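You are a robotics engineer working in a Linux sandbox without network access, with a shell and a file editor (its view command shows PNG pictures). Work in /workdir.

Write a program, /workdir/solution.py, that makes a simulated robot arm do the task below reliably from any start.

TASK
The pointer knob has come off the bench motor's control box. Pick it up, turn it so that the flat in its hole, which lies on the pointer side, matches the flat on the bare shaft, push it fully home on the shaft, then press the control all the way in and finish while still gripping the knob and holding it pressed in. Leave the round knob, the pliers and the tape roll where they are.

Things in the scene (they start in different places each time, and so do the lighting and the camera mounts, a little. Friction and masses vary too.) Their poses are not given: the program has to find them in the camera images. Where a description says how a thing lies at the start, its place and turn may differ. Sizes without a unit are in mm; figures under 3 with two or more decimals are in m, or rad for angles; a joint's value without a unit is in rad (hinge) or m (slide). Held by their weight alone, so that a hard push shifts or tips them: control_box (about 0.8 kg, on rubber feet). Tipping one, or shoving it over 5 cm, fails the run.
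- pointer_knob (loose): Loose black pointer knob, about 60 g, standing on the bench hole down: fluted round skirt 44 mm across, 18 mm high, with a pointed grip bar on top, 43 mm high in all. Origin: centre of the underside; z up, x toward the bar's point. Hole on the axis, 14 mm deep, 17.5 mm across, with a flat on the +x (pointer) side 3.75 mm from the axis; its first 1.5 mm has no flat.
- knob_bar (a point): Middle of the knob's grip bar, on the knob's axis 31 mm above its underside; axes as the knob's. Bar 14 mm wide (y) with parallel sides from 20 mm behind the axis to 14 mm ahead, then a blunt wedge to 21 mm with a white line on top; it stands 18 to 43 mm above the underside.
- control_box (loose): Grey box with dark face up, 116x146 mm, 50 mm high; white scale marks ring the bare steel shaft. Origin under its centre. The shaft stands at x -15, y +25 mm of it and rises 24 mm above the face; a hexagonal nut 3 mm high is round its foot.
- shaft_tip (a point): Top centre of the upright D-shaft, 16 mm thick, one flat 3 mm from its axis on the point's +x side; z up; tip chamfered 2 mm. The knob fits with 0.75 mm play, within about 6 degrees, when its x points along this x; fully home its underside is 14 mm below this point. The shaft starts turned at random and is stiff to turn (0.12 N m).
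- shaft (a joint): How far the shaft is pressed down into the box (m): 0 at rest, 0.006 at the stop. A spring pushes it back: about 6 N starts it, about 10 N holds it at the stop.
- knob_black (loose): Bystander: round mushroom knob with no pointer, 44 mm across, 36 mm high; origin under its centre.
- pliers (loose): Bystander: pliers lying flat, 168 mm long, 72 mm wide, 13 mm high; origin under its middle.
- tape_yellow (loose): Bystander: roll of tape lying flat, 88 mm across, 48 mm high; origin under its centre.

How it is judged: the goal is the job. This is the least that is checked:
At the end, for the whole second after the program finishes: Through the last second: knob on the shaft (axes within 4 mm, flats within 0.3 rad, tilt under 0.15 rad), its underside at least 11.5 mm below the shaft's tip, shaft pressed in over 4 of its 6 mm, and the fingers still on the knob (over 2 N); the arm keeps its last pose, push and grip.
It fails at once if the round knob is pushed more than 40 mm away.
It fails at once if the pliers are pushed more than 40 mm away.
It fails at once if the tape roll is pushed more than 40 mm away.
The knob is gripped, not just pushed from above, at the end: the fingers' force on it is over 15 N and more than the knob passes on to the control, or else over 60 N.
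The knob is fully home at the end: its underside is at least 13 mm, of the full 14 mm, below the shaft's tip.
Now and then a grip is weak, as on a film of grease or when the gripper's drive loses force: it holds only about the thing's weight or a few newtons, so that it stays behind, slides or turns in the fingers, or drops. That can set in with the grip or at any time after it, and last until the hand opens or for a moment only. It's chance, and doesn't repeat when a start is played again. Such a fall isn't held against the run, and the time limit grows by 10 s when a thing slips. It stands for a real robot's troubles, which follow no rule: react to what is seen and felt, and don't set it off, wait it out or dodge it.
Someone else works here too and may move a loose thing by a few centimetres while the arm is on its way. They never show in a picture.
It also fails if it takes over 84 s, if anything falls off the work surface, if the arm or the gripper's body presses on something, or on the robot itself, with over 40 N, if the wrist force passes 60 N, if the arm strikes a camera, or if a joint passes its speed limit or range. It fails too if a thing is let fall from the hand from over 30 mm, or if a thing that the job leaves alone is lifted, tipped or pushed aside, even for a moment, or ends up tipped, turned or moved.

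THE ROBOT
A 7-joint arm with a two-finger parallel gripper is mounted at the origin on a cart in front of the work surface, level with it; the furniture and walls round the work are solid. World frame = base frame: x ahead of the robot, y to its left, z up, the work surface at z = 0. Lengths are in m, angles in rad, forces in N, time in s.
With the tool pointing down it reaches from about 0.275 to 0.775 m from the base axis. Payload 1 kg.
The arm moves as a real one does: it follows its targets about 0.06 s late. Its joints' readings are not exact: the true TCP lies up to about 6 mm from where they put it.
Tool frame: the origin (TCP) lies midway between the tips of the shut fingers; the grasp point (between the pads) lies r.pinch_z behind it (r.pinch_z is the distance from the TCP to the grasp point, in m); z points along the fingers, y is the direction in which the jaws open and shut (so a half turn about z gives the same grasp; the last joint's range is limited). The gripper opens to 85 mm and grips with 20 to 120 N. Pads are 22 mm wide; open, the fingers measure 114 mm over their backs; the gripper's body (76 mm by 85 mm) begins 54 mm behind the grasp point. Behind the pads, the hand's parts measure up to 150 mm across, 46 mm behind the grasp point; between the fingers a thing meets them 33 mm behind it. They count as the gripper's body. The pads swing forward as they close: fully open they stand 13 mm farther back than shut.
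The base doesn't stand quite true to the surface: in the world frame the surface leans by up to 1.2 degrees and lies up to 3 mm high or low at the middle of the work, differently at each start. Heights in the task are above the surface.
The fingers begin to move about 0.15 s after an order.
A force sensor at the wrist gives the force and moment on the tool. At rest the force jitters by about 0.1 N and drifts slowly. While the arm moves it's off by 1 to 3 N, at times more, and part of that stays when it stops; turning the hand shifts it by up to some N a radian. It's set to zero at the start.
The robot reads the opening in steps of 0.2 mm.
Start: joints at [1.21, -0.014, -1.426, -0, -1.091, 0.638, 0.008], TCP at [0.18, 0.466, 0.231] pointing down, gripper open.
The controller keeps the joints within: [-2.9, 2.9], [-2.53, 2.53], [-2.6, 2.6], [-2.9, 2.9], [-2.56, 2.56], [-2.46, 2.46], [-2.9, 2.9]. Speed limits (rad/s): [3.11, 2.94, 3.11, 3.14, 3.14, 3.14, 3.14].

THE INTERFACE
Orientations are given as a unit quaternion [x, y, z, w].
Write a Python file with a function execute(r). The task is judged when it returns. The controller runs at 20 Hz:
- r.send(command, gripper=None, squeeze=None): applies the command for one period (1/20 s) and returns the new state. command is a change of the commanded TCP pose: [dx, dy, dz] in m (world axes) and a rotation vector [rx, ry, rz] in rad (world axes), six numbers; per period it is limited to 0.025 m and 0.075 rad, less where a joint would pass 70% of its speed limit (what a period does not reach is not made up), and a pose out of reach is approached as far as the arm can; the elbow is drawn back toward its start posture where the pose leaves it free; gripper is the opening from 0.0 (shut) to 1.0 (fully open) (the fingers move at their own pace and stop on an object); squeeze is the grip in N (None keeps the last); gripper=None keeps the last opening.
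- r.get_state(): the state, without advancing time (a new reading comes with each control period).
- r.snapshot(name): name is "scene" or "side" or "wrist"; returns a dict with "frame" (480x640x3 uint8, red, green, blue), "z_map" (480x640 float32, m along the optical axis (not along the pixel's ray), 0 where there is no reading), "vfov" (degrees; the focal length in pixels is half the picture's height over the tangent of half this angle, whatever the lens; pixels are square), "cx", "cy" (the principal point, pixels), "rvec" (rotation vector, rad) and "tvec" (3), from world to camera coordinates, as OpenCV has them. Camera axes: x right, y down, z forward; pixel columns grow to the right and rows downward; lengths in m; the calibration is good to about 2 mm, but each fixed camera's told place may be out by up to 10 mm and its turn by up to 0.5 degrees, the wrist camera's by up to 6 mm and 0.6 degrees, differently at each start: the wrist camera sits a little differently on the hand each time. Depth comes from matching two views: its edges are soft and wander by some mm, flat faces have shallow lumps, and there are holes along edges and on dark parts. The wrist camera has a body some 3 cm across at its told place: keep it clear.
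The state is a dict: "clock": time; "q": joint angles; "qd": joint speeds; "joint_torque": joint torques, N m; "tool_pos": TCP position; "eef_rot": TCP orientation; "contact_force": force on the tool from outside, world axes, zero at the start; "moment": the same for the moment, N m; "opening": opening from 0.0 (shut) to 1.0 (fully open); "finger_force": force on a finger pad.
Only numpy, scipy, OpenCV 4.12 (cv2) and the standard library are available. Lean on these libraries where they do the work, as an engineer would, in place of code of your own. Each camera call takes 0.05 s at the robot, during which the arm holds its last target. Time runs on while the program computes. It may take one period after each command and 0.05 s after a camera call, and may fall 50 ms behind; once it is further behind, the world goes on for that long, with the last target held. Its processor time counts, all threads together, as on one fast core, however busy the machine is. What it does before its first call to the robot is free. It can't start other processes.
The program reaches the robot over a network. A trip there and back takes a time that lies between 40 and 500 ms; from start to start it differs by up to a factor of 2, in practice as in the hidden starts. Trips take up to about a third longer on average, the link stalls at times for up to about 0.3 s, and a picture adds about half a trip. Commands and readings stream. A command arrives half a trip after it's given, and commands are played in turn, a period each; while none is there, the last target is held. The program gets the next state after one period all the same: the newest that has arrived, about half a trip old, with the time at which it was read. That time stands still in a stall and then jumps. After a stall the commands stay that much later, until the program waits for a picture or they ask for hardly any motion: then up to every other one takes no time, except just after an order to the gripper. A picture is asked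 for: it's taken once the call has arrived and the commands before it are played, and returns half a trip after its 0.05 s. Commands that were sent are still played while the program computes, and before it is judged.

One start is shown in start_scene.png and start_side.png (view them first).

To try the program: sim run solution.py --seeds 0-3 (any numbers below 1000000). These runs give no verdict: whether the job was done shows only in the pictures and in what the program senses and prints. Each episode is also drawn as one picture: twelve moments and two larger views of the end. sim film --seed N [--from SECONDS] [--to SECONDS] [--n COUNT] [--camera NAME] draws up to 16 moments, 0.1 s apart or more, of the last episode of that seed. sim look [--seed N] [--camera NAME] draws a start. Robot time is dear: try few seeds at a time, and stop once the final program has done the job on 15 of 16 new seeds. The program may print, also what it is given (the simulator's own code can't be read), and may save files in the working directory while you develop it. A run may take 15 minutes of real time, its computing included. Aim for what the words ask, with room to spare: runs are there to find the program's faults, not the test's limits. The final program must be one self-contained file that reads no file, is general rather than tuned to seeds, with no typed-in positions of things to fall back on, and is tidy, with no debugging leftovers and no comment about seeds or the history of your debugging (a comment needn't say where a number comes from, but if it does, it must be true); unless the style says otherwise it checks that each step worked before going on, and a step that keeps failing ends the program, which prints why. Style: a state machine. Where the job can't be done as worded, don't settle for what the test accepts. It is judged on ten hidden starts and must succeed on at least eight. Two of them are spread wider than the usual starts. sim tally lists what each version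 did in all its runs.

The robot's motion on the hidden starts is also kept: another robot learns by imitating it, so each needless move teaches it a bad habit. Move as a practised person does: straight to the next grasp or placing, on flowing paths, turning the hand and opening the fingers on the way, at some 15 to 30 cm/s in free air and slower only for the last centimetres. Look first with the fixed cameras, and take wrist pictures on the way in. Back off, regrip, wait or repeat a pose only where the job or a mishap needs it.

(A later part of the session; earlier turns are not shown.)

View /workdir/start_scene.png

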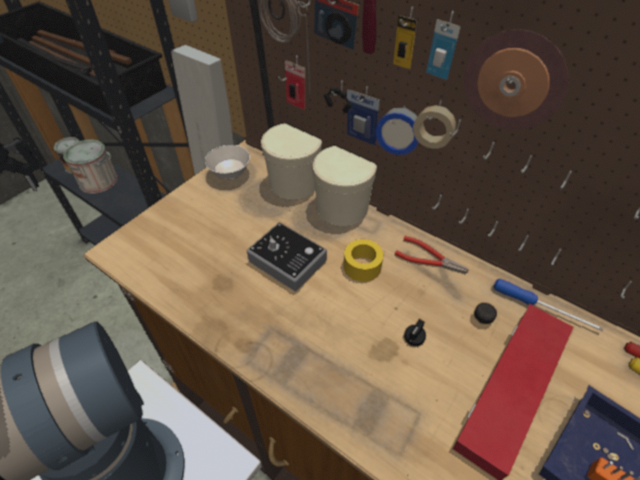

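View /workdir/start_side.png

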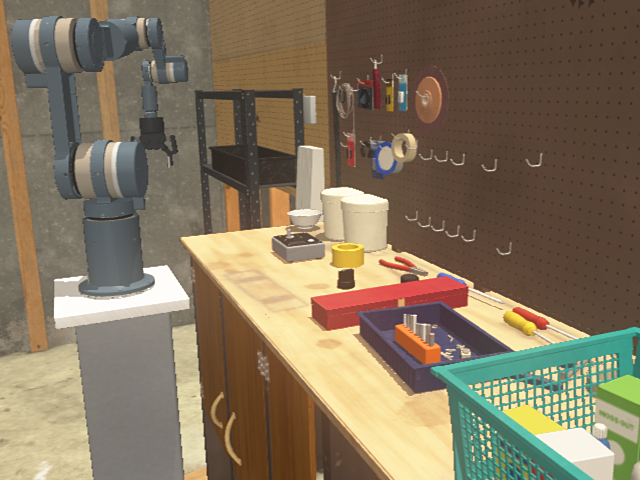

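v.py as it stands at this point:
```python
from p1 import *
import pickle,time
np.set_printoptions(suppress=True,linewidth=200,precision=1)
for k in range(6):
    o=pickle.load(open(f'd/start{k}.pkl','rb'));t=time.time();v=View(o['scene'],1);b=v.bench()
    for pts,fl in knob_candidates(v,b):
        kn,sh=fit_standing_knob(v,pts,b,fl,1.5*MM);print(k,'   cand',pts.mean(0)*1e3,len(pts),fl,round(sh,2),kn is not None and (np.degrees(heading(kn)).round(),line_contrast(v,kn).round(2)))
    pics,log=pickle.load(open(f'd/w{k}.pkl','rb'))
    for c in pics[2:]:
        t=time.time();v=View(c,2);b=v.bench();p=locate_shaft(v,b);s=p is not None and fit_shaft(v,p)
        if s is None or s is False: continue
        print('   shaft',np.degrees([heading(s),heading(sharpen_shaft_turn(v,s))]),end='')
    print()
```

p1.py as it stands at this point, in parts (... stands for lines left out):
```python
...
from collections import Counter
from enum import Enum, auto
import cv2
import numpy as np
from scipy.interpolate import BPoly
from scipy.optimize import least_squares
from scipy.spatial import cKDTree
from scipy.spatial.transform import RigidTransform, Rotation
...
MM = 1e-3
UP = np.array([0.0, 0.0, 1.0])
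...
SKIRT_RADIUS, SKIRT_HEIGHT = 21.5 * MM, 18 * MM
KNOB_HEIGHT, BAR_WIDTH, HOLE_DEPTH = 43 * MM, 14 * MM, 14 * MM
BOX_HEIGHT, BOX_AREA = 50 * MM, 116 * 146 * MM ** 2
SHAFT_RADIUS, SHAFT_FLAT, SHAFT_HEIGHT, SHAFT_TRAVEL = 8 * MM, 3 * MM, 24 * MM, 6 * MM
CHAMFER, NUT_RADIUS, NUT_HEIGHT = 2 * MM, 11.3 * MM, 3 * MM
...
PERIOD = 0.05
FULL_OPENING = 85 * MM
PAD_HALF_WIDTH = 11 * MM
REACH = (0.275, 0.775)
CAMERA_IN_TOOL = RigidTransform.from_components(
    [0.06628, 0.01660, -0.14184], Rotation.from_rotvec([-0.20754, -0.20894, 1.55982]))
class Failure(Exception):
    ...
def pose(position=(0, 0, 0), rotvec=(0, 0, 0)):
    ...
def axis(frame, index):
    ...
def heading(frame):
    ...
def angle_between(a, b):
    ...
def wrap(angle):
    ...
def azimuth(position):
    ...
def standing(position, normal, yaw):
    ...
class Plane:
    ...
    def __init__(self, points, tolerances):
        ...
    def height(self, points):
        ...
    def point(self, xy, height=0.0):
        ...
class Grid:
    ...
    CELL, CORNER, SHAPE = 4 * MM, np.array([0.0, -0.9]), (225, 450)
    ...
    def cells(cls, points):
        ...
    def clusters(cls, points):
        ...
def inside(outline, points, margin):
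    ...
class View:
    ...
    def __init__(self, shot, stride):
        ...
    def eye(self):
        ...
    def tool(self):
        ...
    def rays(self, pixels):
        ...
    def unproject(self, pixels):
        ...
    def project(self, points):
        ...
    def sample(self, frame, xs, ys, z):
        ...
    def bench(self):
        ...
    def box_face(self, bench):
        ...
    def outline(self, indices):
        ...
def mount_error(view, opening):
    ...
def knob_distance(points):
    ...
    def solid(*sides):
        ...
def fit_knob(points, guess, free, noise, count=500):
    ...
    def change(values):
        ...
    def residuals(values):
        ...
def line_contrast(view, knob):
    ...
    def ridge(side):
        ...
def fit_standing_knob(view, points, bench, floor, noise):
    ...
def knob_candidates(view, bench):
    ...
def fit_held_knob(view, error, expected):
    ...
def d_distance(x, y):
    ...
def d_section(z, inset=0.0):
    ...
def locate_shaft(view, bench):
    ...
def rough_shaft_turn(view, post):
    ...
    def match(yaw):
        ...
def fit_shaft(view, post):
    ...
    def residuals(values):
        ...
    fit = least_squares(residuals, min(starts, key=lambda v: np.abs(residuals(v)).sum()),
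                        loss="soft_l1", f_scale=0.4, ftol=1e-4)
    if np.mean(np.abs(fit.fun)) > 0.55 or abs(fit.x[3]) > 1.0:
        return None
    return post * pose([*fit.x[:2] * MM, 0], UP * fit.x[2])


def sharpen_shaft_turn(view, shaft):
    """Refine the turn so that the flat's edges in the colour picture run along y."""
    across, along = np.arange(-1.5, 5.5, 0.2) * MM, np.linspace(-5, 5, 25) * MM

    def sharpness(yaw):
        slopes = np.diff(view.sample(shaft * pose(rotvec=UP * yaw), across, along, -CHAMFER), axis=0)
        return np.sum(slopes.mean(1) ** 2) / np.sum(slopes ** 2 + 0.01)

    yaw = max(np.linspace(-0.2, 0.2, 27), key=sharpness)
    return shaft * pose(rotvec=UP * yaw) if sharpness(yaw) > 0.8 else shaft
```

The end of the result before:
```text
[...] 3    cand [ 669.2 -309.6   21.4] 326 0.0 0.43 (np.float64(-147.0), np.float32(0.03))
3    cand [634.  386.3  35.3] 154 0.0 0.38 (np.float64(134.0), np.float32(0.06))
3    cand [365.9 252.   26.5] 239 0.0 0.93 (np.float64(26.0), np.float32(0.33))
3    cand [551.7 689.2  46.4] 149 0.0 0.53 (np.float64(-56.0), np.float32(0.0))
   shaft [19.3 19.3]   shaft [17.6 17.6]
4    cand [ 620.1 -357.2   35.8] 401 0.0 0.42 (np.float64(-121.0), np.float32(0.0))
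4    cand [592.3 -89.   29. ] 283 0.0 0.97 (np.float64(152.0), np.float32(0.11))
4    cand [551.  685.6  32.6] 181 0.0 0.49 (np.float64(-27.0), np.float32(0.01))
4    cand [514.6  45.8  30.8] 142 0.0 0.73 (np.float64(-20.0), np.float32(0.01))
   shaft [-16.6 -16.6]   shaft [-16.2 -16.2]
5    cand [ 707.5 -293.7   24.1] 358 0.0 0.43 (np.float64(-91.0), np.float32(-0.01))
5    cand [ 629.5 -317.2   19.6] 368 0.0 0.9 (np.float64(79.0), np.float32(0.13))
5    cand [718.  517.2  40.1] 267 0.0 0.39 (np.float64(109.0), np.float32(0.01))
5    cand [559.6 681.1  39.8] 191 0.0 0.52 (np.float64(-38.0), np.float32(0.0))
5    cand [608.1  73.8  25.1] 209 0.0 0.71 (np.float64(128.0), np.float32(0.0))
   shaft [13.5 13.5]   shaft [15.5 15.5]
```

```bash
cd /workdir; python3 - <<'E'
s=open('p1.py').read()
a=s.index('def sharpen_shaft_turn')
s=s[:a]+'''def sharpen_shaft_turn(view, shaft):
    """If the camera faces the flat, refine the turn so that its edges in the colour picture run along y."""
    if shaft.inv().apply(view.eye)[0] < 15 * MM:
        return shaft
    across, along = np.arange(-1.5, 7.5, 0.2) * MM, np.linspace(-5, 5, 25) * MM

    def sharpness(yaw):
        slopes = np.diff(view.sample(shaft * pose(rotvec=UP * yaw), across, along, -CHAMFER), axis=0)
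        return np.sum(np.clip(slopes, *np.percentile(slopes, [25, 75], axis=1, keepdims=True)).mean(1) ** 2)

    turns = np.linspace(-0.14, 0.14, 21)
    best = np.argmax([sharpness(yaw) for yaw in turns])
    return shaft * pose(rotvec=UP * turns[best]) if 0 < best < len(turns) - 1 else shaft
'''
open('p1.py','w').write(s)
E
OMP_NUM_THREADS=1 python3 v.py | grep shaft
cat > p2.py <<'E'


# ---------------------------------------------------------------- the arm

SPEED, ACCELERATION, CREEP = 0.30, 0.7, 0.025
TURN_SPEED, TURN_ACCELERATION = 1.35, 3.5
WRIST_RANGE = 2.84   # of the hand's turn from pointing its camera away from the base
INNER_RADIUS = 0.33
FACE_DOWN = pose(rotvec=[np.pi, 0, 0])


def wrist_turn(tool):
    return wrap(heading(tool) - azimuth(tool.translation))


def turned(tool, angle):
    """`tool` turned on the spot about the vertical."""
    return RigidTransform.from_components(tool.translation, Rotation.from_rotvec(UP * angle) * tool.rotation)


def shifted(frame, offset):
    return pose(offset) * frame


def within_wrist_range(tool):
    turn = wrist_turn(tool)
    return turned(tool, np.clip(turn, -WRIST_RANGE, WRIST_RANGE) - turn)


def timing(distance, speed, acceleration, end_speed=0.0):
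    """The time needed, and the progress from 0 to 1 against the share of that time, with smooth ramps."""
    distance = max(distance, 1e-6)
    speed = min(speed, np.sqrt(distance * acceleration))
    end_speed = min(end_speed, speed)
    rise, fall = speed / acceleration, 1.2 * (speed - end_speed) / acceleration + 1e-6
    duration = rise + fall + max(0.0, distance - rise * speed / 2 - fall * (speed + end_speed) / 2) / speed
    t = np.linspace(0, duration, 200)
    up, down = (np.sin(np.pi / 2 * np.clip(ramp, 0, 1)) ** 2 for ramp in (t / rise, (duration - t) / fall))
    progress = np.cumsum(up * (end_speed + (speed - end_speed) * down))
    return duration, lambda share: np.interp(share, t / duration, progress / progress[-1])


def trajectory(start, goal, via=(), speed=SPEED, end_speed=0.0, turn_span=(0.0, 1.0)):
    """Tool poses, one a period, along the Bezier curve with control points `via`.

    The hand turns during the share `turn_span` of the time, the way round that the wrist allows.
    """
    controls = np.array([start.translation, *via, goal.translation])
    curve = BPoly(controls[:, None], [0, 1])(np.linspace(0, 1, 200))
    radius = np.linalg.norm(curve[:, :2], axis=1, keepdims=True)
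    curve[:, :2] *= np.maximum(1, min(INNER_RADIUS, radius[0, 0], radius[-1, 0]) / radius)
    arc = np.r_[0, np.cumsum(np.linalg.norm(np.diff(curve, axis=0), axis=1))]
    turn = wrist_turn(goal) - wrist_turn(start) + azimuth(goal.translation) - azimuth(start.translation)
    lean = (start.rotation.inv() * turned(goal, -turn).rotation).as_rotvec()

    travel_time, travel = timing(arc[-1], speed, ACCELERATION, end_speed)
    turn_time, turning = timing(np.hypot(turn, np.linalg.norm(lean)), TURN_SPEED, TURN_ACCELERATION)
    first, last = turn_span
    steps = max(2, int(np.ceil(max(travel_time, turn_time / (last - first)) / PERIOD)))
    shares = np.arange(1, steps + 1) / steps
    positions = np.stack([np.interp(travel(shares) * arc[-1], arc, c) for c in curve.T], 1)
    done = turning((shares - first) / (last - first))[:, None]
    rotations = Rotation.from_rotvec(done * turn * UP) * start.rotation * Rotation.from_rotvec(done * lean)
    return RigidTransform.from_components(positions, rotations)


class Arm:
    """Keeps track of the commanded tool pose and of the newest reading."""

    def __init__(self, robot):
        self.robot = robot
        self.state = robot.get_state()
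        self.target = self.tool
        self.trip = 0.3

    @property
    def tool(self):
        return RigidTransform.from_components(self.state["tool_pos"], Rotation.from_quat(self.state["eef_rot"]))

    @property
    def opening(self):
        return self.state["opening"] * FULL_OPENING

    @property
    def force(self):
        return np.asarray(self.state["contact_force"])

    @property
    def grip(self):
        return self.state["finger_force"]

    def step(self, target=None, opening=None, squeeze=None):
        target = self.target if target is None else target
        command = np.r_[target.translation - self.target.translation,
                        (target.rotation * self.target.rotation.inv()).as_rotvec()]
        gripper = None if opening is None else opening / FULL_OPENING
        self.state = self.robot.send(command, gripper=gripper, squeeze=squeeze)
        self.target = target

    def move(self, goal, opening=None, unless=lambda: False, **shape):
        """Follow a trajectory to `goal`. If `unless()` comes true, brake and return False."""
        path = trajectory(self.target, goal, **shape)
        for i in range(len(path)):
            self.step(path[i], opening if i == 0 else None)
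            if unless():
                for share in (0.75, 0.5, 0.25) if 0 < i < len(path) - 1 else ():
                    self.step(shifted(self.target, share * (path[i].translation - path[i - 1].translation)))
                return False
        return True

    def wait_for(self, condition, seconds):
        """Hold still until `condition()`, for at most `seconds` beyond the link's delay."""
        deadline = self.state["clock"] + self.trip + seconds
        while not condition():
            if self.state["clock"] > deadline:
                return False
            self.step()
        return True

    def look(self, camera):
        shot = self.robot.snapshot(camera)
        self.state = self.robot.get_state()
        return View(shot, 2 if camera == "wrist" else 1)


# ---------------------------------------------------------------- the job

GRASP_HEIGHT = 22 * MM        # fingertips above the knob's underside
APPROACH_OPENING = 40 * MM
SQUEEZE, FIRM_GRIP = 80.0, 40.0
BLOCKED_FORCE, PRESS_FORCE = 5.0, 20.0
MAX_ENTRIES = 6


class State(Enum):
    SURVEY = auto()
    APPROACH = auto()
    GRASP = auto()
    CARRY = auto()
    ALIGN = auto()
    INSERT = auto()
    PRESS = auto()
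    VERIFY = auto()
    DONE = auto()


def grasp_in_knob(reverse):
    """The tool's pose on the bar, with the camera on the pointer's side or opposite."""
    return pose(UP * GRASP_HEIGHT, UP * np.pi * reverse) * FACE_DOWN


class Job:
    def __init__(self, robot):
        self.arm = Arm(robot)
        self.error = np.zeros(3)

    def run(self):
        state, entries = State.SURVEY, Counter()
        while state is not State.DONE:
            entries[state] += 1
            print(state, self.arm.state["clock"])
            if entries[state] > MAX_ENTRIES:
                raise Failure(f"{state.name} keeps failing")
            state = getattr(self, state.name.lower())()

    def survey(self):
        view = self.arm.look("scene")
        bench = view.bench()
        post = locate_shaft(view, bench)
        self.shaft = rough_shaft_turn(view, post)
        fits = [fit_standing_knob(view, p, bench, f, 1.5 * MM) for p, f in knob_candidates(view, bench)]
        self.knob, share = max(fits, key=lambda fit: fit[1])
        print("scene", self.knob.translation.round(3), heading(self.knob), share, self.shaft.translation.round(3), heading(self.shaft))
        self.reverse = False
        return State.APPROACH

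    def approach(self):
        arm = self.arm
        goal = within_wrist_range(self.knob * grasp_in_knob(self.reverse)) * pose([-0.01, 0, -0.075])
        goal = within_wrist_range(goal)
        arm.move(goal, APPROACH_OPENING, via=[goal.translation + UP * 0.06])
        view = arm.look("wrist")
        bench = view.bench()
        self.error = mount_error(view, arm.opening)
        fits = [fit_standing_knob(view, p, bench, f, 0.7 * MM) for p, f in knob_candidates(view, bench)]
        knob, share = max(fits, key=lambda fit: fit[1])
        self.knob = shifted(knob, -view.tool.rotation.apply(self.error))
        print("wrist", self.knob.translation.round(4), heading(self.knob), share, (self.error / MM).round(1))
        return State.GRASP

    def grasp(self):
        arm = self.arm
        goal = within_wrist_range(self.knob * grasp_in_knob(self.reverse))
        arm.move(goal, via=[goal.translation + UP * h for h in (0.05, 0.03)], speed=0.15, turn_span=(0, 0.7))
        arm.step(opening=0.0, squeeze=SQUEEZE)
        print(arm.wait_for(lambda: arm.grip > FIRM_GRIP, 1.0), arm.opening, arm.grip)
        self.held = grasp_in_knob(self.reverse).inv()
        return State.CARRY

    def carry(self):
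        arm = self.arm
        goal = within_wrist_range(self.shaft * self.held.inv() * pose([-0.032, 0, -0.035]))
        start = arm.target.translation
        top = np.r_[start[:2], goal.translation[2] + 0.02]
        arm.move(goal, via=[top, top, goal.translation + UP * 0.02], turn_span=(0.1, 1.0))
        return State.ALIGN

    def align(self):
        arm = self.arm
        view = arm.look("wrist")
        knob, share = fit_held_knob(view, self.error, self.held)
        shaft = fit_shaft(view, locate_shaft(view, view.bench()))
        shaft2 = sharpen_shaft_turn(view, shaft)
        correction = -view.tool.rotation.apply(self.error)
        held = view.tool.inv() * shifted(knob, correction)
        d = self.held.inv() * held
        print("held", (d.translation / MM).round(1), d.rotation.as_rotvec().round(3), share, "shaft", shaft.translation.round(4), heading(shaft), heading(shaft2))
        self.held, self.shaft = held, shifted(shaft2, correction)
        return State.INSERT

    def insert(self):
        arm = self.arm
        at = lambda depth: self.shaft * pose(-UP * depth) * self.held.inv()
        arm.move(at(-4 * MM), via=[at(-h).translation for h in (0.03, 0.018)], speed=0.12, end_speed=0.01, turn_span=(0, 0.8))
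        zero = arm.force
        depth = -4 * MM
        while depth < 24 * MM and (arm.force - zero)[2] < 20:
            depth += 0.5 * MM if depth < 17.5 * MM else 0.15 * MM
            arm.step(at(depth))
            print(round(arm.state["clock"], 2), round(depth / MM, 1), ((self.shaft.inv() * arm.tool * self.held).translation / MM).round(2), (arm.force - zero).round(1), arm.state["moment"].round(2), round(arm.grip))
        for _ in range(16):
            arm.step()
        print(((self.shaft.inv() * arm.tool * self.held).translation / MM).round(2), (arm.force - zero).round(1))
        arm.look("wrist")
        return State.DONE


def execute(r):
    try:
        Job(r).run()
    except Failure as failure:
        print(f"Stopped: {failure}")
E
cat > rec.py <<'E'


_execute = execute
def execute(r):
    import pickle, time, traceback
    class P:
        pinch_z = r.pinch_z
        log = []; pics = []
        def get_state(s): return r.get_state()
        def send(s, c, gripper=None, squeeze=None):
            st = r.send(c, gripper=gripper, squeeze=squeeze); s.log.append((c, gripper, st)); return st
        def snapshot(s, n):
            c = r.snapshot(n); s.pics.append(dict(c, name=n, s=r.get_state())); return c
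    p = P()
    try: _execute(p)
    except Exception: print(traceback.format_exc())
    name = f"d/r{time.time_ns()//1000000%10**8}.pkl"; print(name)
    pickle.dump((p.pics, p.log), open(name, "wb"))
E
cat p1.py p2.py rec.py > dev.py; sim run dev.py --seeds 0-1
```

```text
   shaft [4.6 6.2]   shaft [6.9 6.1]   shaft [5.4 5.4]   shaft [1.3 1.3]
   shaft [-16.5 -19.7]   shaft [-17.3 -17.3]   shaft [-17.3 -17.3]   shaft [-21.3 -21.3]   shaft [-13.4 -13.4]   shaft [-22.9 -22.9]   shaft [-21. -21.]
   shaft [-9.3 -7.7]   shaft [-6.5 -8.1]
   shaft [19.3 19.3]   shaft [17.6 17.6]
   shaft [-16.6 -14.2]   shaft [-16.2 -14.6]
   shaft [13.5 14.3]   shaft [15.5 15.5]
seed 0: ran (16.84 s, 0.1 s of it while the program computed)
  peaks (forces smoothed over 0.04 s; joint_speed as a share of its limit): {'wrist_N': 25.9, 'joint_speed': 0.39}
  printed:
    State.SURVEY 0.0
    scene [ 0.493 -0.012  0.011] -2.671701801350917 0.9473684210526315 [0.543 0.196 0.089] -0.26171683308855936
    State.APPROACH 0.3333
    wrist [ 0.4992 -0.0121  0.0034] -2.798189420904831 0.956 [-3.7  3.6 -4. ]
    State.GRASP 4.2417
    True 0.012596721311475408 86.36830209230538
    State.CARRY 5.7333
    State.ALIGN 8.3417
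    held [-1.5  0.3  0.5] [-0.    0.01  0.  ] 0.952 shaft [0.547  0.1979 0.0845] 0.06494105444132865 0.10693219703364971
    State.INSERT 8.85
    9.8 -3.5 [-4.44  2.41 22.31] [-0.   0.2  0.3] [-0.06 -0.06 -0.01] 80
    9.85 -3.0 [-2.19  1.85 18.27] [-0.3  0.1 -0.2] [-0.06 -0.04 -0.01] 80
    9.89 -2.5 [-0.28  1.7  15.35] [-0.9  0.1 -0.7] [-0.06 -0.03 -0.  ] 80
    9.93 -2.0 [ 1.15  1.75 13.4 ] [ 0.1  0.5 -0.3] [-0.04 -0.07 -0.02] 80
    10.0 -1.5 [2.22 1.71 9.29] [-0.   0.7 -0.7] [-0.05 -0.05 -0.01] 80
    10.05 -1.0 [1.46 1.44 7.11] [-0.4  0.8 -0.8] [-0.04 -0.03 -0.01] 80
    10.1 -0.5 [0.67 1.16 5.75] [-0.2  0.3 -0.2] [-0.05 -0.02 -0.01] 80
    10.15 0.0 [0.4  0.99 4.98] [-0.2  0.6 -0.4] [-0.04 -0.02 -0.01] 80
    10.2 0.5 [0.51 0.9  4.58] [-0.3  0.4 -0.2] [-0.05 -0.03 -0.02] 80
    10.25 1.0 [0.71 0.85 4.3 ] [-0.4  0.3  0. ] [-0.04 -0.04 -0.01] 80
    10.3 1.5 [0.83 0.79 4.  ] [-0.1  0.1  0.1] [-0.05 -0.03 -0.01] 80
    10.35 2.0 [0.85 0.73 3.52] [-0.2 -0.  -0.2] [-0.05 -0.03 -0.01] 80
    10.4 2.5 [0.74 0.65 2.82] [-0.4  0.4  0. ] [-0.04 -0.03 -0.02] 80
    10.44 3.0 [0.61 0.58 2.15] [-0.3  0.6 -0. ] [-0.04 -0.03 -0.01] 80
    10.5 3.5 [0.42 0.5  1.23] [-0.1  0.3  0.1] [-0.04 -0.02 -0.02] 80
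    10.54 4.0 [0.32 0.46 0.63] [-0.   0.2 -0.1] [-0.05 -0.03 -0.01] 80
    10.57 4.5 [0.26 0.43 0.18] [-0.3  0.2  0.1] [-0.05 -0.02 -0.01] 80
    10.62 5.0 [ 0.22  0.41 -0.42] [-0.1  0.1 -0. ] [-0.05 -0.03 -0.01] 80
    10.7 5.5 [ 0.22  0.39 -1.23] [0.1 0.1 0.2] [-0.05 -0.03 -0.01] 80
    10.75 6.0 [ 0.21  0.38 -1.73] [-0.4 -0.1  0.5] [-0.08 -0.01 -0.01] 80
    10.8 6.5 [ 0.1   0.34 -2.24] [-0.7 -0.6  0.2] [-0.17  0.02 -0.01] 80
    10.83 7.0 [ 0.03  0.31 -2.59] [-0.6 -0.6  0.1] [-0.18  0.03 -0.  ] 80
    10.9 7.5 [ 0.01  0.29 -3.3 ] [-0.4 -0.6  0.2] [-0.22  0.04 -0.01] 80
    10.95 8.0 [ 0.01  0.27 -3.82] [-0.4 -0.7  0.1] [-0.23  0.04 -0.01] 80
    10.99 8.5 [ 0.01  0.26 -4.25] [-0.7 -0.6  0. ] [-0.24  0.04 -0.02] 80
    11.04 9.0 [ 0.02  0.25 -4.75] [-0.6 -0.8  0.2] [-0.25  0.06 -0.02] 80
    11.1 9.5 [ 0.03  0.24 -5.34] [-0.7 -1.1  0. ] [-0.27  0.07 -0.01] 80
    11.14 10.0 [ 0.04  0.23 -5.75] [-1.1 -0.9  0.2] [-0.26  0.08 -0.01] 80
    11.18 10.5 [ 0.05  0.23 -6.17] [-1.  -0.7 -0.1] [-0.27  0.09 -0.01] 80
    11.23 11.0 [ 0.06  0.22 -6.67] [-1.  -0.6  0.1] [-0.28  0.09 -0.01] 80
    11.29 11.5 [ 0.07  0.21 -7.25] [-1.2 -1.   0. ] [-0.28  0.11 -0.01] 80
    11.34 12.0 [ 0.08  0.2  -7.75] [-1.1 -0.8 -0.1] [-0.27  0.12 -0.01] 80
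    11.39 12.5 [ 0.09  0.19 -8.25] [-1.1 -0.9  0.1] [-0.28  0.12 -0.01] 80
    11.45 13.0 [ 0.1   0.18 -8.84] [-1.1 -1.  -0.1] [-0.27  0.13 -0.02] 80
    11.5 13.5 [ 0.11  0.17 -9.33] [-1.2 -0.9 -0.3] [-0.28  0.13 -0.01] 80
    11.54 14.0 [ 0.11  0.17 -9.75] [-1.1 -1.  -0.1] [-0.28  0.14 -0.02] 80
    11.59 14.5 [  0.12   0.16 -10.25] [-1.2 -0.7  0.3] [-0.28  0.14 -0.01] 80
    11.65 15.0 [  0.13   0.14 -10.83] [-1.1 -0.8  0.5] [-0.29  0.15 -0.01] 80
    11.69 15.5 [  0.14   0.14 -11.25] [-1.3 -1.1  0.5] [-0.28  0.16 -0.01] 80
    11.73 16.0 [  0.15   0.13 -11.66] [-0.8 -1.1  0.3] [-0.28  0.15 -0.01] 80
    11.78 16.5 [  0.15   0.12 -12.16] [-1.  -1.1  0.3] [-0.29  0.16 -0.01] 80
    11.83 17.0 [  0.16   0.11 -12.66] [-1.2 -1.   0.2] [-0.29  0.16 -0.01] 80
    11.88 17.5 [  0.16   0.1  -13.08] [-1.3 -1.1  0.1] [-0.29  0.17 -0.02] 80
    11.95 17.7 [  0.18   0.09 -13.82] [-0.7 -1.1  0.2] [-0.3   0.17 -0.02] 80
    11.98 17.8 [  0.22   0.09 -14.03] [-1.6 -1.2  5.2] [-0.33  0.32 -0.01] 81
    12.03 18.0 [  0.26   0.1  -14.24] [-2.2 -1.5  5.2] [-0.36  0.41 -0.01] 81
    12.09 18.1 [  0.28   0.1  -14.57] [-2.4 -1.3  5.5] [-0.38  0.48 -0.01] 81
    12.14 18.3 [  0.3    0.09 -15.03] [-2.6 -1.4  5.6] [-0.38  0.5  -0.01] 81
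    12.19 18.4 [  0.29   0.08 -15.59] [-2.7 -1.4  6. ] [-0.36  0.5  -0.01] 81
    12.24 18.6 [  0.28   0.07 -16.12] [-2.7 -1.   6.3] [-0.34  0.49 -0.01] 81
    12.29 18.7 [  0.28   0.06 -16.48] [-2.8 -1.   6.6] [-0.32  0.49 -0.01] 81
    12.35 18.9 [  0.28   0.06 -16.67] [-2.7 -1.   6.8] [-0.32  0.51 -0.01] 81
    12.4 19.0 [  0.3    0.06 -16.74] [-3.1 -1.   7. ] [-0.33  0.54 -0.  ] 82
    12.45 19.2 [  0.3    0.06 -16.81] [-3.2 -1.1  7.1] [-0.34  0.55 -0.  ] 82
    12.5 19.3 [  0.3    0.06 -16.92] [-3.  -1.   7.1] [-0.34  0.56 -0.  ] 82
    12.53 19.5 [  0.31   0.05 -17.01] [-3.1 -0.9  7.3] [-0.33  0.56 -0.01] 82
    12.6 19.6 [  0.3    0.05 -17.2 ] [-2.9 -1.   7.4] [-0.33  0.56 -0.  ] 82
    12.65 19.8 [  0.31   0.05 -17.34] [-3.1 -1.   7.5] [-0.33  0.57 -0.01] 82
    12.7 19.9 [  0.31   0.05 -17.48] [-3.1 -1.1  7.4] [-0.32  0.57 -0.01] 82
    12.72 20.1 [  0.31   0.05 -17.52] [-3.2 -1.   7.4] [-0.32  0.57 -0.01] 82
    12.8 20.2 [  0.31   0.04 -17.75] [-3.2 -0.9  7.7] [-0.32  0.58 -0.01] 82
    12.83 20.4 [  0.31   0.04 -17.84] [-3.2 -1.   7.9] [-0.32  0.59 -0.01] 82
    12.9 20.5 [  0.32   0.04 -18.02] [-3.2 -0.9  7.9] [-0.32  0.6  -0.  ] 82
    12.94 20.7 [  0.32   0.04 -18.13] [-3.2 -1.1  8. ] [-0.31  0.6  -0.01] 82
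    12.99 20.8 [  0.32   0.03 -18.27] [-3.2 -1.2  8.2] [-0.32  0.61 -0.  ] 82
    13.03 21.0 [  0.32   0.03 -18.38] [-3.2 -1.1  8.2] [-0.31  0.61 -0.01] 82
    13.1 21.1 [  0.32   0.03 -18.57] [-3.2 -0.9  8.2] [-0.31  0.62 -0.01] 82
    13.14 21.3 [  0.33   0.02 -18.68] [-3.2 -1.1  8.5] [-0.31  0.63 -0.01] 82
    13.2 21.4 [  0.33   0.02 -18.84] [-3.3 -1.   8.6] [-0.31  0.63 -0.  ] 82
    13.23 21.6 [  0.33   0.02 -18.93] [-3.3 -1.   8.5] [-0.31  0.64 -0.01] 82
    13.29 21.7 [  0.33   0.02 -19.09] [-3.5 -1.   8.5] [-0.31  0.65 -0.  ] 82
    13.33 21.9 [  0.33   0.02 -19.2 ] [-3.5 -1.1  8.6] [-0.3   0.65 -0.01] 82
    13.38 22.0 [  0.33   0.02 -19.32] [-3.5 -1.   8.7] [-0.3   0.66 -0.01] 82
    13.45 22.2 [ 3.400e-01  1.000e-02 -1.952e+01] [-3.8 -0.9  9.1] [-0.29  0.68 -0.01] 82
    13.5 22.3 [ 3.400e-01  1.000e-02 -1.965e+01] [-3.8 -0.9  9. ] [-0.3   0.68 -0.01] 82
    13.55 22.5 [ 3.400e-01  1.000e-02 -1.979e+01] [-3.8 -0.9  9.1] [-0.29  0.69 -0.01] 82
    13.59 22.6 [ 3.400e-01  1.000e-02 -1.991e+01] [-3.8 -0.9  9.1] [-0.28  0.69 -0.  ] 82
    13.63 22.8 [  0.34   0.   -20.02] [-3.9 -0.9  9.3] [-0.28  0.69 -0.01] 82
    13.66 22.9 [  0.35   0.   -20.08] [-3.9 -1.1 10.5] [-0.3   0.72 -0.01] 82
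    13.73 23.1 [ 3.800e-01  1.000e-02 -2.011e+01] [-4.2 -1.1 12. ] [-0.31  0.8  -0.  ] 83
    13.8 23.2 [ 3.900e-01  1.000e-02 -2.013e+01] [-4.6 -1.3 12.6] [-0.32  0.84 -0.  ] 83
    13.84 23.4 [ 4.000e-01  1.000e-02 -2.014e+01] [-4.7 -1.3 13.3] [-0.33  0.87 -0.  ] 83
    13.9 23.5 [ 4.100e-01  2.000e-02 -2.017e+01] [-4.9 -1.4 14.4] [-0.35  0.92 -0.  ] 83
    13.95 23.7 [ 4.200e-01  2.000e-02 -2.019e+01] [-5.2 -1.4 15.1] [-0.35  0.97  0.  ] 83
    14.0 23.8 [ 4.300e-01  2.000e-02 -2.021e+01] [-5.2 -1.4 15.9] [-0.36  1.    0.  ] 83
    14.01 24.0 [ 4.400e-01  2.000e-02 -2.021e+01] [-5.4 -1.4 16. ] [-0.37  1.01  0.01] 83
    14.1 24.1 [  0.48   0.03 -20.25] [-6.  -1.6 17.8] [-0.42  1.14 -0.  ] 84
    [  0.56   0.05 -20.38] [-7.3 -2.1 23.2]
    d/r21310721.pkl
seed 1: ran (15.19 s, 0.12 s of it while the program computed)
  peaks (forces smoothed over 0.04 s; joint_speed as a share of its limit): {'wrist_N': 25.36, 'joint_speed': 0.21}
  printed:
    State.SURVEY 0.0
    scene [0.505 0.207 0.001] 0.03850643370498432 0.9338235294117647 [ 0.466 -0.158  0.074] -0.26176390656003395
    State.APPROACH 0.4083
    wrist [0.5028 0.2047 0.0022] -0.12082643799875553 0.946 [-2.9 -2.4 -3.2]
    State.GRASP 3.1083
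    True 0.01237177985948478 81.14714026451111
    State.CARRY 4.6833
    State.ALIGN 6.6083
    held [1.2 0.  0.3] [ 0.     0.004 -0.   ] 0.9533333333333334 shaft [ 0.4627 -0.1567  0.0805] -0.1729075129914177 -0.1589058170086547
    State.INSERT 7.3
    7.93 -3.5 [-19.75   3.72  27.82] [ 0.3 -1.   1.2] [ 0.    0.03 -0.01] 79
    7.98 -3.0 [-13.41   2.63  26.77] [ 0.9 -0.5  1.7] [-0.02 -0.02 -0.  ] 79
    8.04 -2.5 [-6.85  1.54 24.42] [ 0.6 -0.3  0.7] [-0.01 -0.03 -0.01] 79
    8.1 -2.0 [-2.7   0.88 20.52] [ 1.2 -0.5  1.4] [-0.03 -0.07 -0.01] 79
    8.15 -1.5 [-1.68  0.74 16.42] [ 1.2 -0.9 -0.2] [ 0.    0.01 -0.01] 79
    8.2 -1.0 [-0.06  0.46 12.8 ] [ 1.2  0.3 -0.1] [-0.01 -0.02 -0.  ] 79
    8.25 -0.5 [1.35 0.21 9.24] [ 1.  -0.5  0.2] [-0.02 -0.05 -0.  ] 79
    8.28 0.0 [1.27 0.23 7.62] [ 1.  -0.6  0.4] [-0.02 -0.04 -0.01] 79
    8.3 0.5 [0.79 0.31 6.24] [ 0.6 -0.2  0.5] [-0.01 -0.02 -0.01] 79
    8.35 1.0 [-0.33  0.5   4.47] [ 0.5 -0.5  0.3] [-0.    0.01 -0.01] 79
    8.44 1.5 [-0.37  0.51  3.5 ] [ 0.8 -0.5  0.4] [-0. -0. -0.] 79
    8.5 2.0 [0.25 0.41 3.49] [ 1.1 -0.5  0.6] [-0.   -0.01 -0.01] 79
    8.55 2.5 [0.59 0.36 3.39] [ 0.9 -0.4  0.7] [-0.01 -0.01 -0.01] 79
    8.6 3.0 [0.72 0.34 3.11] [ 0.8 -0.3  0.5] [-0.01 -0.01 -0.01] 79
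    8.64 3.5 [0.71 0.34 2.78] [ 0.8 -0.5  0.7] [-0.    0.   -0.01] 79
    8.69 4.0 [0.66 0.35 2.34] [ 0.8 -0.6  0.4] [-0.01  0.   -0.01] 79
    8.75 4.5 [0.59 0.37 1.73] [ 1.  -0.5  0.7] [-0.  0. -0.] 79
    8.79 5.0 [0.52 0.38 1.18] [ 1.1 -0.4  0.5] [-0. -0. -0.] 79
    8.84 5.5 [0.42 0.4  0.47] [ 1.  -0.8  0.8] [-0.   -0.   -0.01] 79
    8.88 6.0 [ 0.34  0.41 -0.13] [ 0.8 -0.7  0.6] [-0.   -0.   -0.01] 79
    8.92 6.5 [ 0.29  0.42 -0.58] [ 0.5 -0.4  0.5] [-0. -0. -0.] 79
    8.96 7.0 [ 0.22  0.44 -1.1 ] [ 0.7 -0.5  0.5] [-0.   -0.   -0.01] 79
    9.03 7.5 [ 0.17  0.45 -1.83] [ 0.9 -0.7  0.4] [ 0.    0.   -0.01] 79
    9.08 8.0 [ 0.19  0.44 -2.44] [ 1.  -0.8  0.6] [-0.04 -0.   -0.01] 79
    9.12 8.5 [ 0.2   0.44 -2.87] [ 0.8 -0.7  0.7] [-0.05  0.01 -0.01] 79
    9.17 9.0 [ 0.21  0.44 -3.3 ] [ 0.8 -1.   0.7] [-0.07  0.01 -0.01] 79
    9.22 9.5 [ 0.21  0.44 -3.81] [ 1.  -1.   0.9] [-0.09  0.01 -0.01] 79
    9.27 10.0 [ 0.2   0.44 -4.32] [ 0.9 -0.9  0.7] [-0.11  0.01 -0.01] 79
    9.35 10.5 [ 0.2   0.45 -5.17] [ 0.7 -1.2  0.8] [-0.14  0.02 -0.01] 79
    9.4 11.0 [ 0.17  0.37 -5.68] [ 0.8 -0.7  0.5] [-0.05  0.   -0.01] 79
    9.45 11.5 [ 0.11  0.33 -6.2 ] [ 0.8 -0.4  0.6] [-0.01 -0.   -0.  ] 79
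    9.5 12.0 [ 0.08  0.34 -6.72] [ 1.  -0.6  0.4] [-0.02  0.   -0.01] 79
    9.55 12.5 [ 0.09  0.34 -7.23] [ 1.1 -0.4  0.7] [-0.03  0.01 -0.  ] 79
    9.58 13.0 [ 0.09  0.34 -7.56] [ 0.9 -0.4  0.9] [-0.04  0.   -0.01] 79
    9.63 13.5 [ 0.1   0.34 -8.06] [ 0.9 -0.6  0.7] [-0.04 -0.   -0.01] 79
    9.68 14.0 [ 0.11  0.34 -8.55] [ 1.1 -0.7  0.8] [-0.05  0.   -0.  ] 79
    9.74 14.5 [ 0.12  0.34 -9.13] [ 1.1 -0.7  1.1] [-0.05  0.01 -0.  ] 79
    9.79 15.0 [ 0.12  0.34 -9.63] [ 0.9 -0.9  1.1] [-0.05  0.01 -0.01] 79
    9.84 15.5 [  0.13   0.34 -10.12] [ 0.9 -0.9  1. ] [-0.06  0.01 -0.01] 79
    9.89 16.0 [  0.13   0.34 -10.62] [ 0.9 -0.9  0.7] [-0.07  0.01 -0.01] 79
    9.95 16.5 [  0.13   0.34 -11.2 ] [ 0.7 -0.9  0.6] [-0.07  0.01 -0.01] 79
    9.98 17.0 [  0.14   0.34 -11.54] [ 0.8 -0.8  0.5] [-0.07  0.01 -0.01] 79
    10.03 17.5 [  0.14   0.34 -12.04] [ 0.9 -1.   0.6] [-0.09  0.01 -0.01] 79
    10.1 17.7 [  0.14   0.35 -12.7 ] [ 1.1 -1.   0.6] [-0.1   0.01 -0.01] 79
    10.12 17.8 [  0.14   0.35 -12.95] [ 1.  -1.   0.9] [-0.1   0.02  0.  ] 79
    10.18 18.0 [  0.15   0.35 -13.45] [ 1.  -0.9  1. ] [-0.11  0.02 -0.01] 79
    10.24 18.1 [  0.15   0.35 -14.09] [ 0.6 -1.   4.9] [-0.11  0.1  -0.  ] 79
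    10.3 18.3 [  0.21   0.34 -14.39] [ 0.3 -1.   6.1] [-0.07  0.21 -0.01] 79
    10.34 18.4 [  0.23   0.34 -14.61] [ 0.  -0.9  6.3] [-0.05  0.26 -0.01] 79
    10.39 18.6 [  0.25   0.34 -15.  ] [-0.3 -0.8  6.5] [-0.04  0.29 -0.01] 79
    10.45 18.7 [  0.25   0.34 -15.6 ] [-0.2 -0.7  7.2] [-0.06  0.29 -0.  ] 79
    10.49 18.9 [  0.25   0.34 -16.04] [-0.1 -0.8  7.2] [-0.06  0.29 -0.01] 79
    10.54 19.0 [  0.24   0.34 -16.52] [-0.2 -0.9  7.3] [-0.08  0.26 -0.  ] 79
    10.6 19.2 [  0.24   0.34 -16.81] [ 0.  -0.9  7.6] [-0.09  0.27 -0.  ] 79
    10.65 19.3 [  0.25   0.34 -16.89] [-0.2 -0.8  7.7] [-0.08  0.29 -0.01] 79
    10.7 19.5 [  0.26   0.34 -16.94] [-0.4 -0.8  7.8] [-0.08  0.31 -0.  ] 79
    10.75 19.6 [  0.27   0.34 -17.02] [-0.4 -0.7  7.8] [-0.07  0.33 -0.01] 79
    10.78 19.8 [  0.27   0.34 -17.08] [-0.5 -0.7  7.8] [-0.07  0.33 -0.01] 79
    10.82 19.9 [  0.27   0.34 -17.22] [-0.6 -0.6  8. ] [-0.08  0.34 -0.  ] 79
    10.85 20.1 [  0.27   0.34 -17.3 ] [-0.5 -0.6  8.1] [-0.07  0.33 -0.  ] 79
    10.9 20.2 [  0.27   0.34 -17.44] [-0.3 -0.7  8.2] [-0.07  0.34 -0.  ] 79
    10.97 20.4 [  0.28   0.34 -17.63] [-0.4 -0.7  8.3] [-0.07  0.34 -0.01] 79
    11.0 20.5 [  0.28   0.34 -17.72] [-0.4 -0.9  8.3] [-0.08  0.35 -0.  ] 79
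    11.08 20.7 [  0.28   0.34 -17.95] [-0.6 -0.7  8.7] [-0.08  0.35 -0.  ] 79
    11.14 20.8 [  0.28   0.34 -18.11] [-0.4 -0.7  8.5] [-0.08  0.36 -0.  ] 79
    11.19 21.0 [  0.29   0.34 -18.25] [-0.6 -0.7  8.7] [-0.08  0.37 -0.01] 79
    11.24 21.1 [  0.29   0.34 -18.39] [-0.6 -0.7  8.7] [-0.09  0.37 -0.  ] 80
    11.3 21.3 [  0.29   0.34 -18.55] [-0.7 -0.8  8.8] [-0.08  0.38 -0.01] 80
    11.35 21.4 [  0.29   0.34 -18.69] [-0.5 -0.8  8.9] [-0.08  0.38 -0.01] 80
    11.4 21.6 [  0.3    0.34 -18.83] [-0.5 -0.9  9. ] [-0.09  0.39 -0.01] 80
    11.45 21.7 [  0.3    0.34 -18.96] [-0.6 -1.   9.1] [-0.09  0.38 -0.01] 80
    11.5 21.9 [  0.3    0.34 -19.1 ] [-0.7 -1.   9.2] [-0.09  0.39 -0.01] 80
    11.53 22.0 [  0.3    0.34 -19.19] [-0.6 -1.1  9.3] [-0.09  0.4  -0.  ] 80
    11.58 22.2 [  0.3    0.34 -19.33] [-0.7 -0.9  9.4] [-0.09  0.41 -0.01] 80
    11.62 22.3 [  0.31   0.34 -19.42] [-0.9 -0.9  9.4] [-0.09  0.41 -0.  ] 80
    11.67 22.5 [  0.31   0.34 -19.56] [-0.8 -1.1  9.4] [-0.09  0.41 -0.01] 80
    11.73 22.6 [  0.31   0.34 -19.74] [-0.8 -1.1  9.6] [-0.1   0.42 -0.01] 80
    11.78 22.8 [  0.31   0.34 -19.88] [-0.8 -1.   9.6] [-0.09  0.42 -0.01] 80
    11.82 22.9 [  0.31   0.34 -19.98] [-0.8 -1.   9.7] [-0.09  0.43 -0.  ] 80
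    11.86 23.1 [  0.32   0.34 -20.09] [-1.  -1.   9.9] [-0.1   0.43 -0.01] 80
    11.94 23.2 [  0.33   0.34 -20.26] [-1.2 -1.  12.6] [-0.07  0.5  -0.02] 80
    12.0 23.4 [  0.35   0.33 -20.26] [-1.4 -1.  12.9] [-0.05  0.56 -0.01] 80
    12.04 23.5 [  0.37   0.33 -20.27] [-1.5 -0.8 13.4] [-0.04  0.59 -0.01] 80
    12.09 23.7 [  0.38   0.33 -20.3 ] [-1.7 -0.7 14.2] [-0.02  0.64 -0.01] 80
    12.12 23.8 [  0.39   0.33 -20.31] [-1.9 -0.7 14.8] [-0.01  0.66 -0.01] 80
    12.2 24.0 [  0.41   0.32 -20.34] [-2.3 -0.4 16.1] [ 0.02  0.74 -0.01] 81
    12.24 24.1 [  0.42   0.32 -20.35] [-2.4 -0.5 16.6] [ 0.02  0.76 -0.02] 81
    [  0.53   0.31 -20.56] [-4.1  0.2 26.1]
    d/r21308189.pkl
seed 0 drawn, picture: /workdir/pics/film_14_0.png
seed 1 drawn, picture: /workdir/pics/film_14_1.png
2 run
```

View /workdir/pics/film_14_0.png

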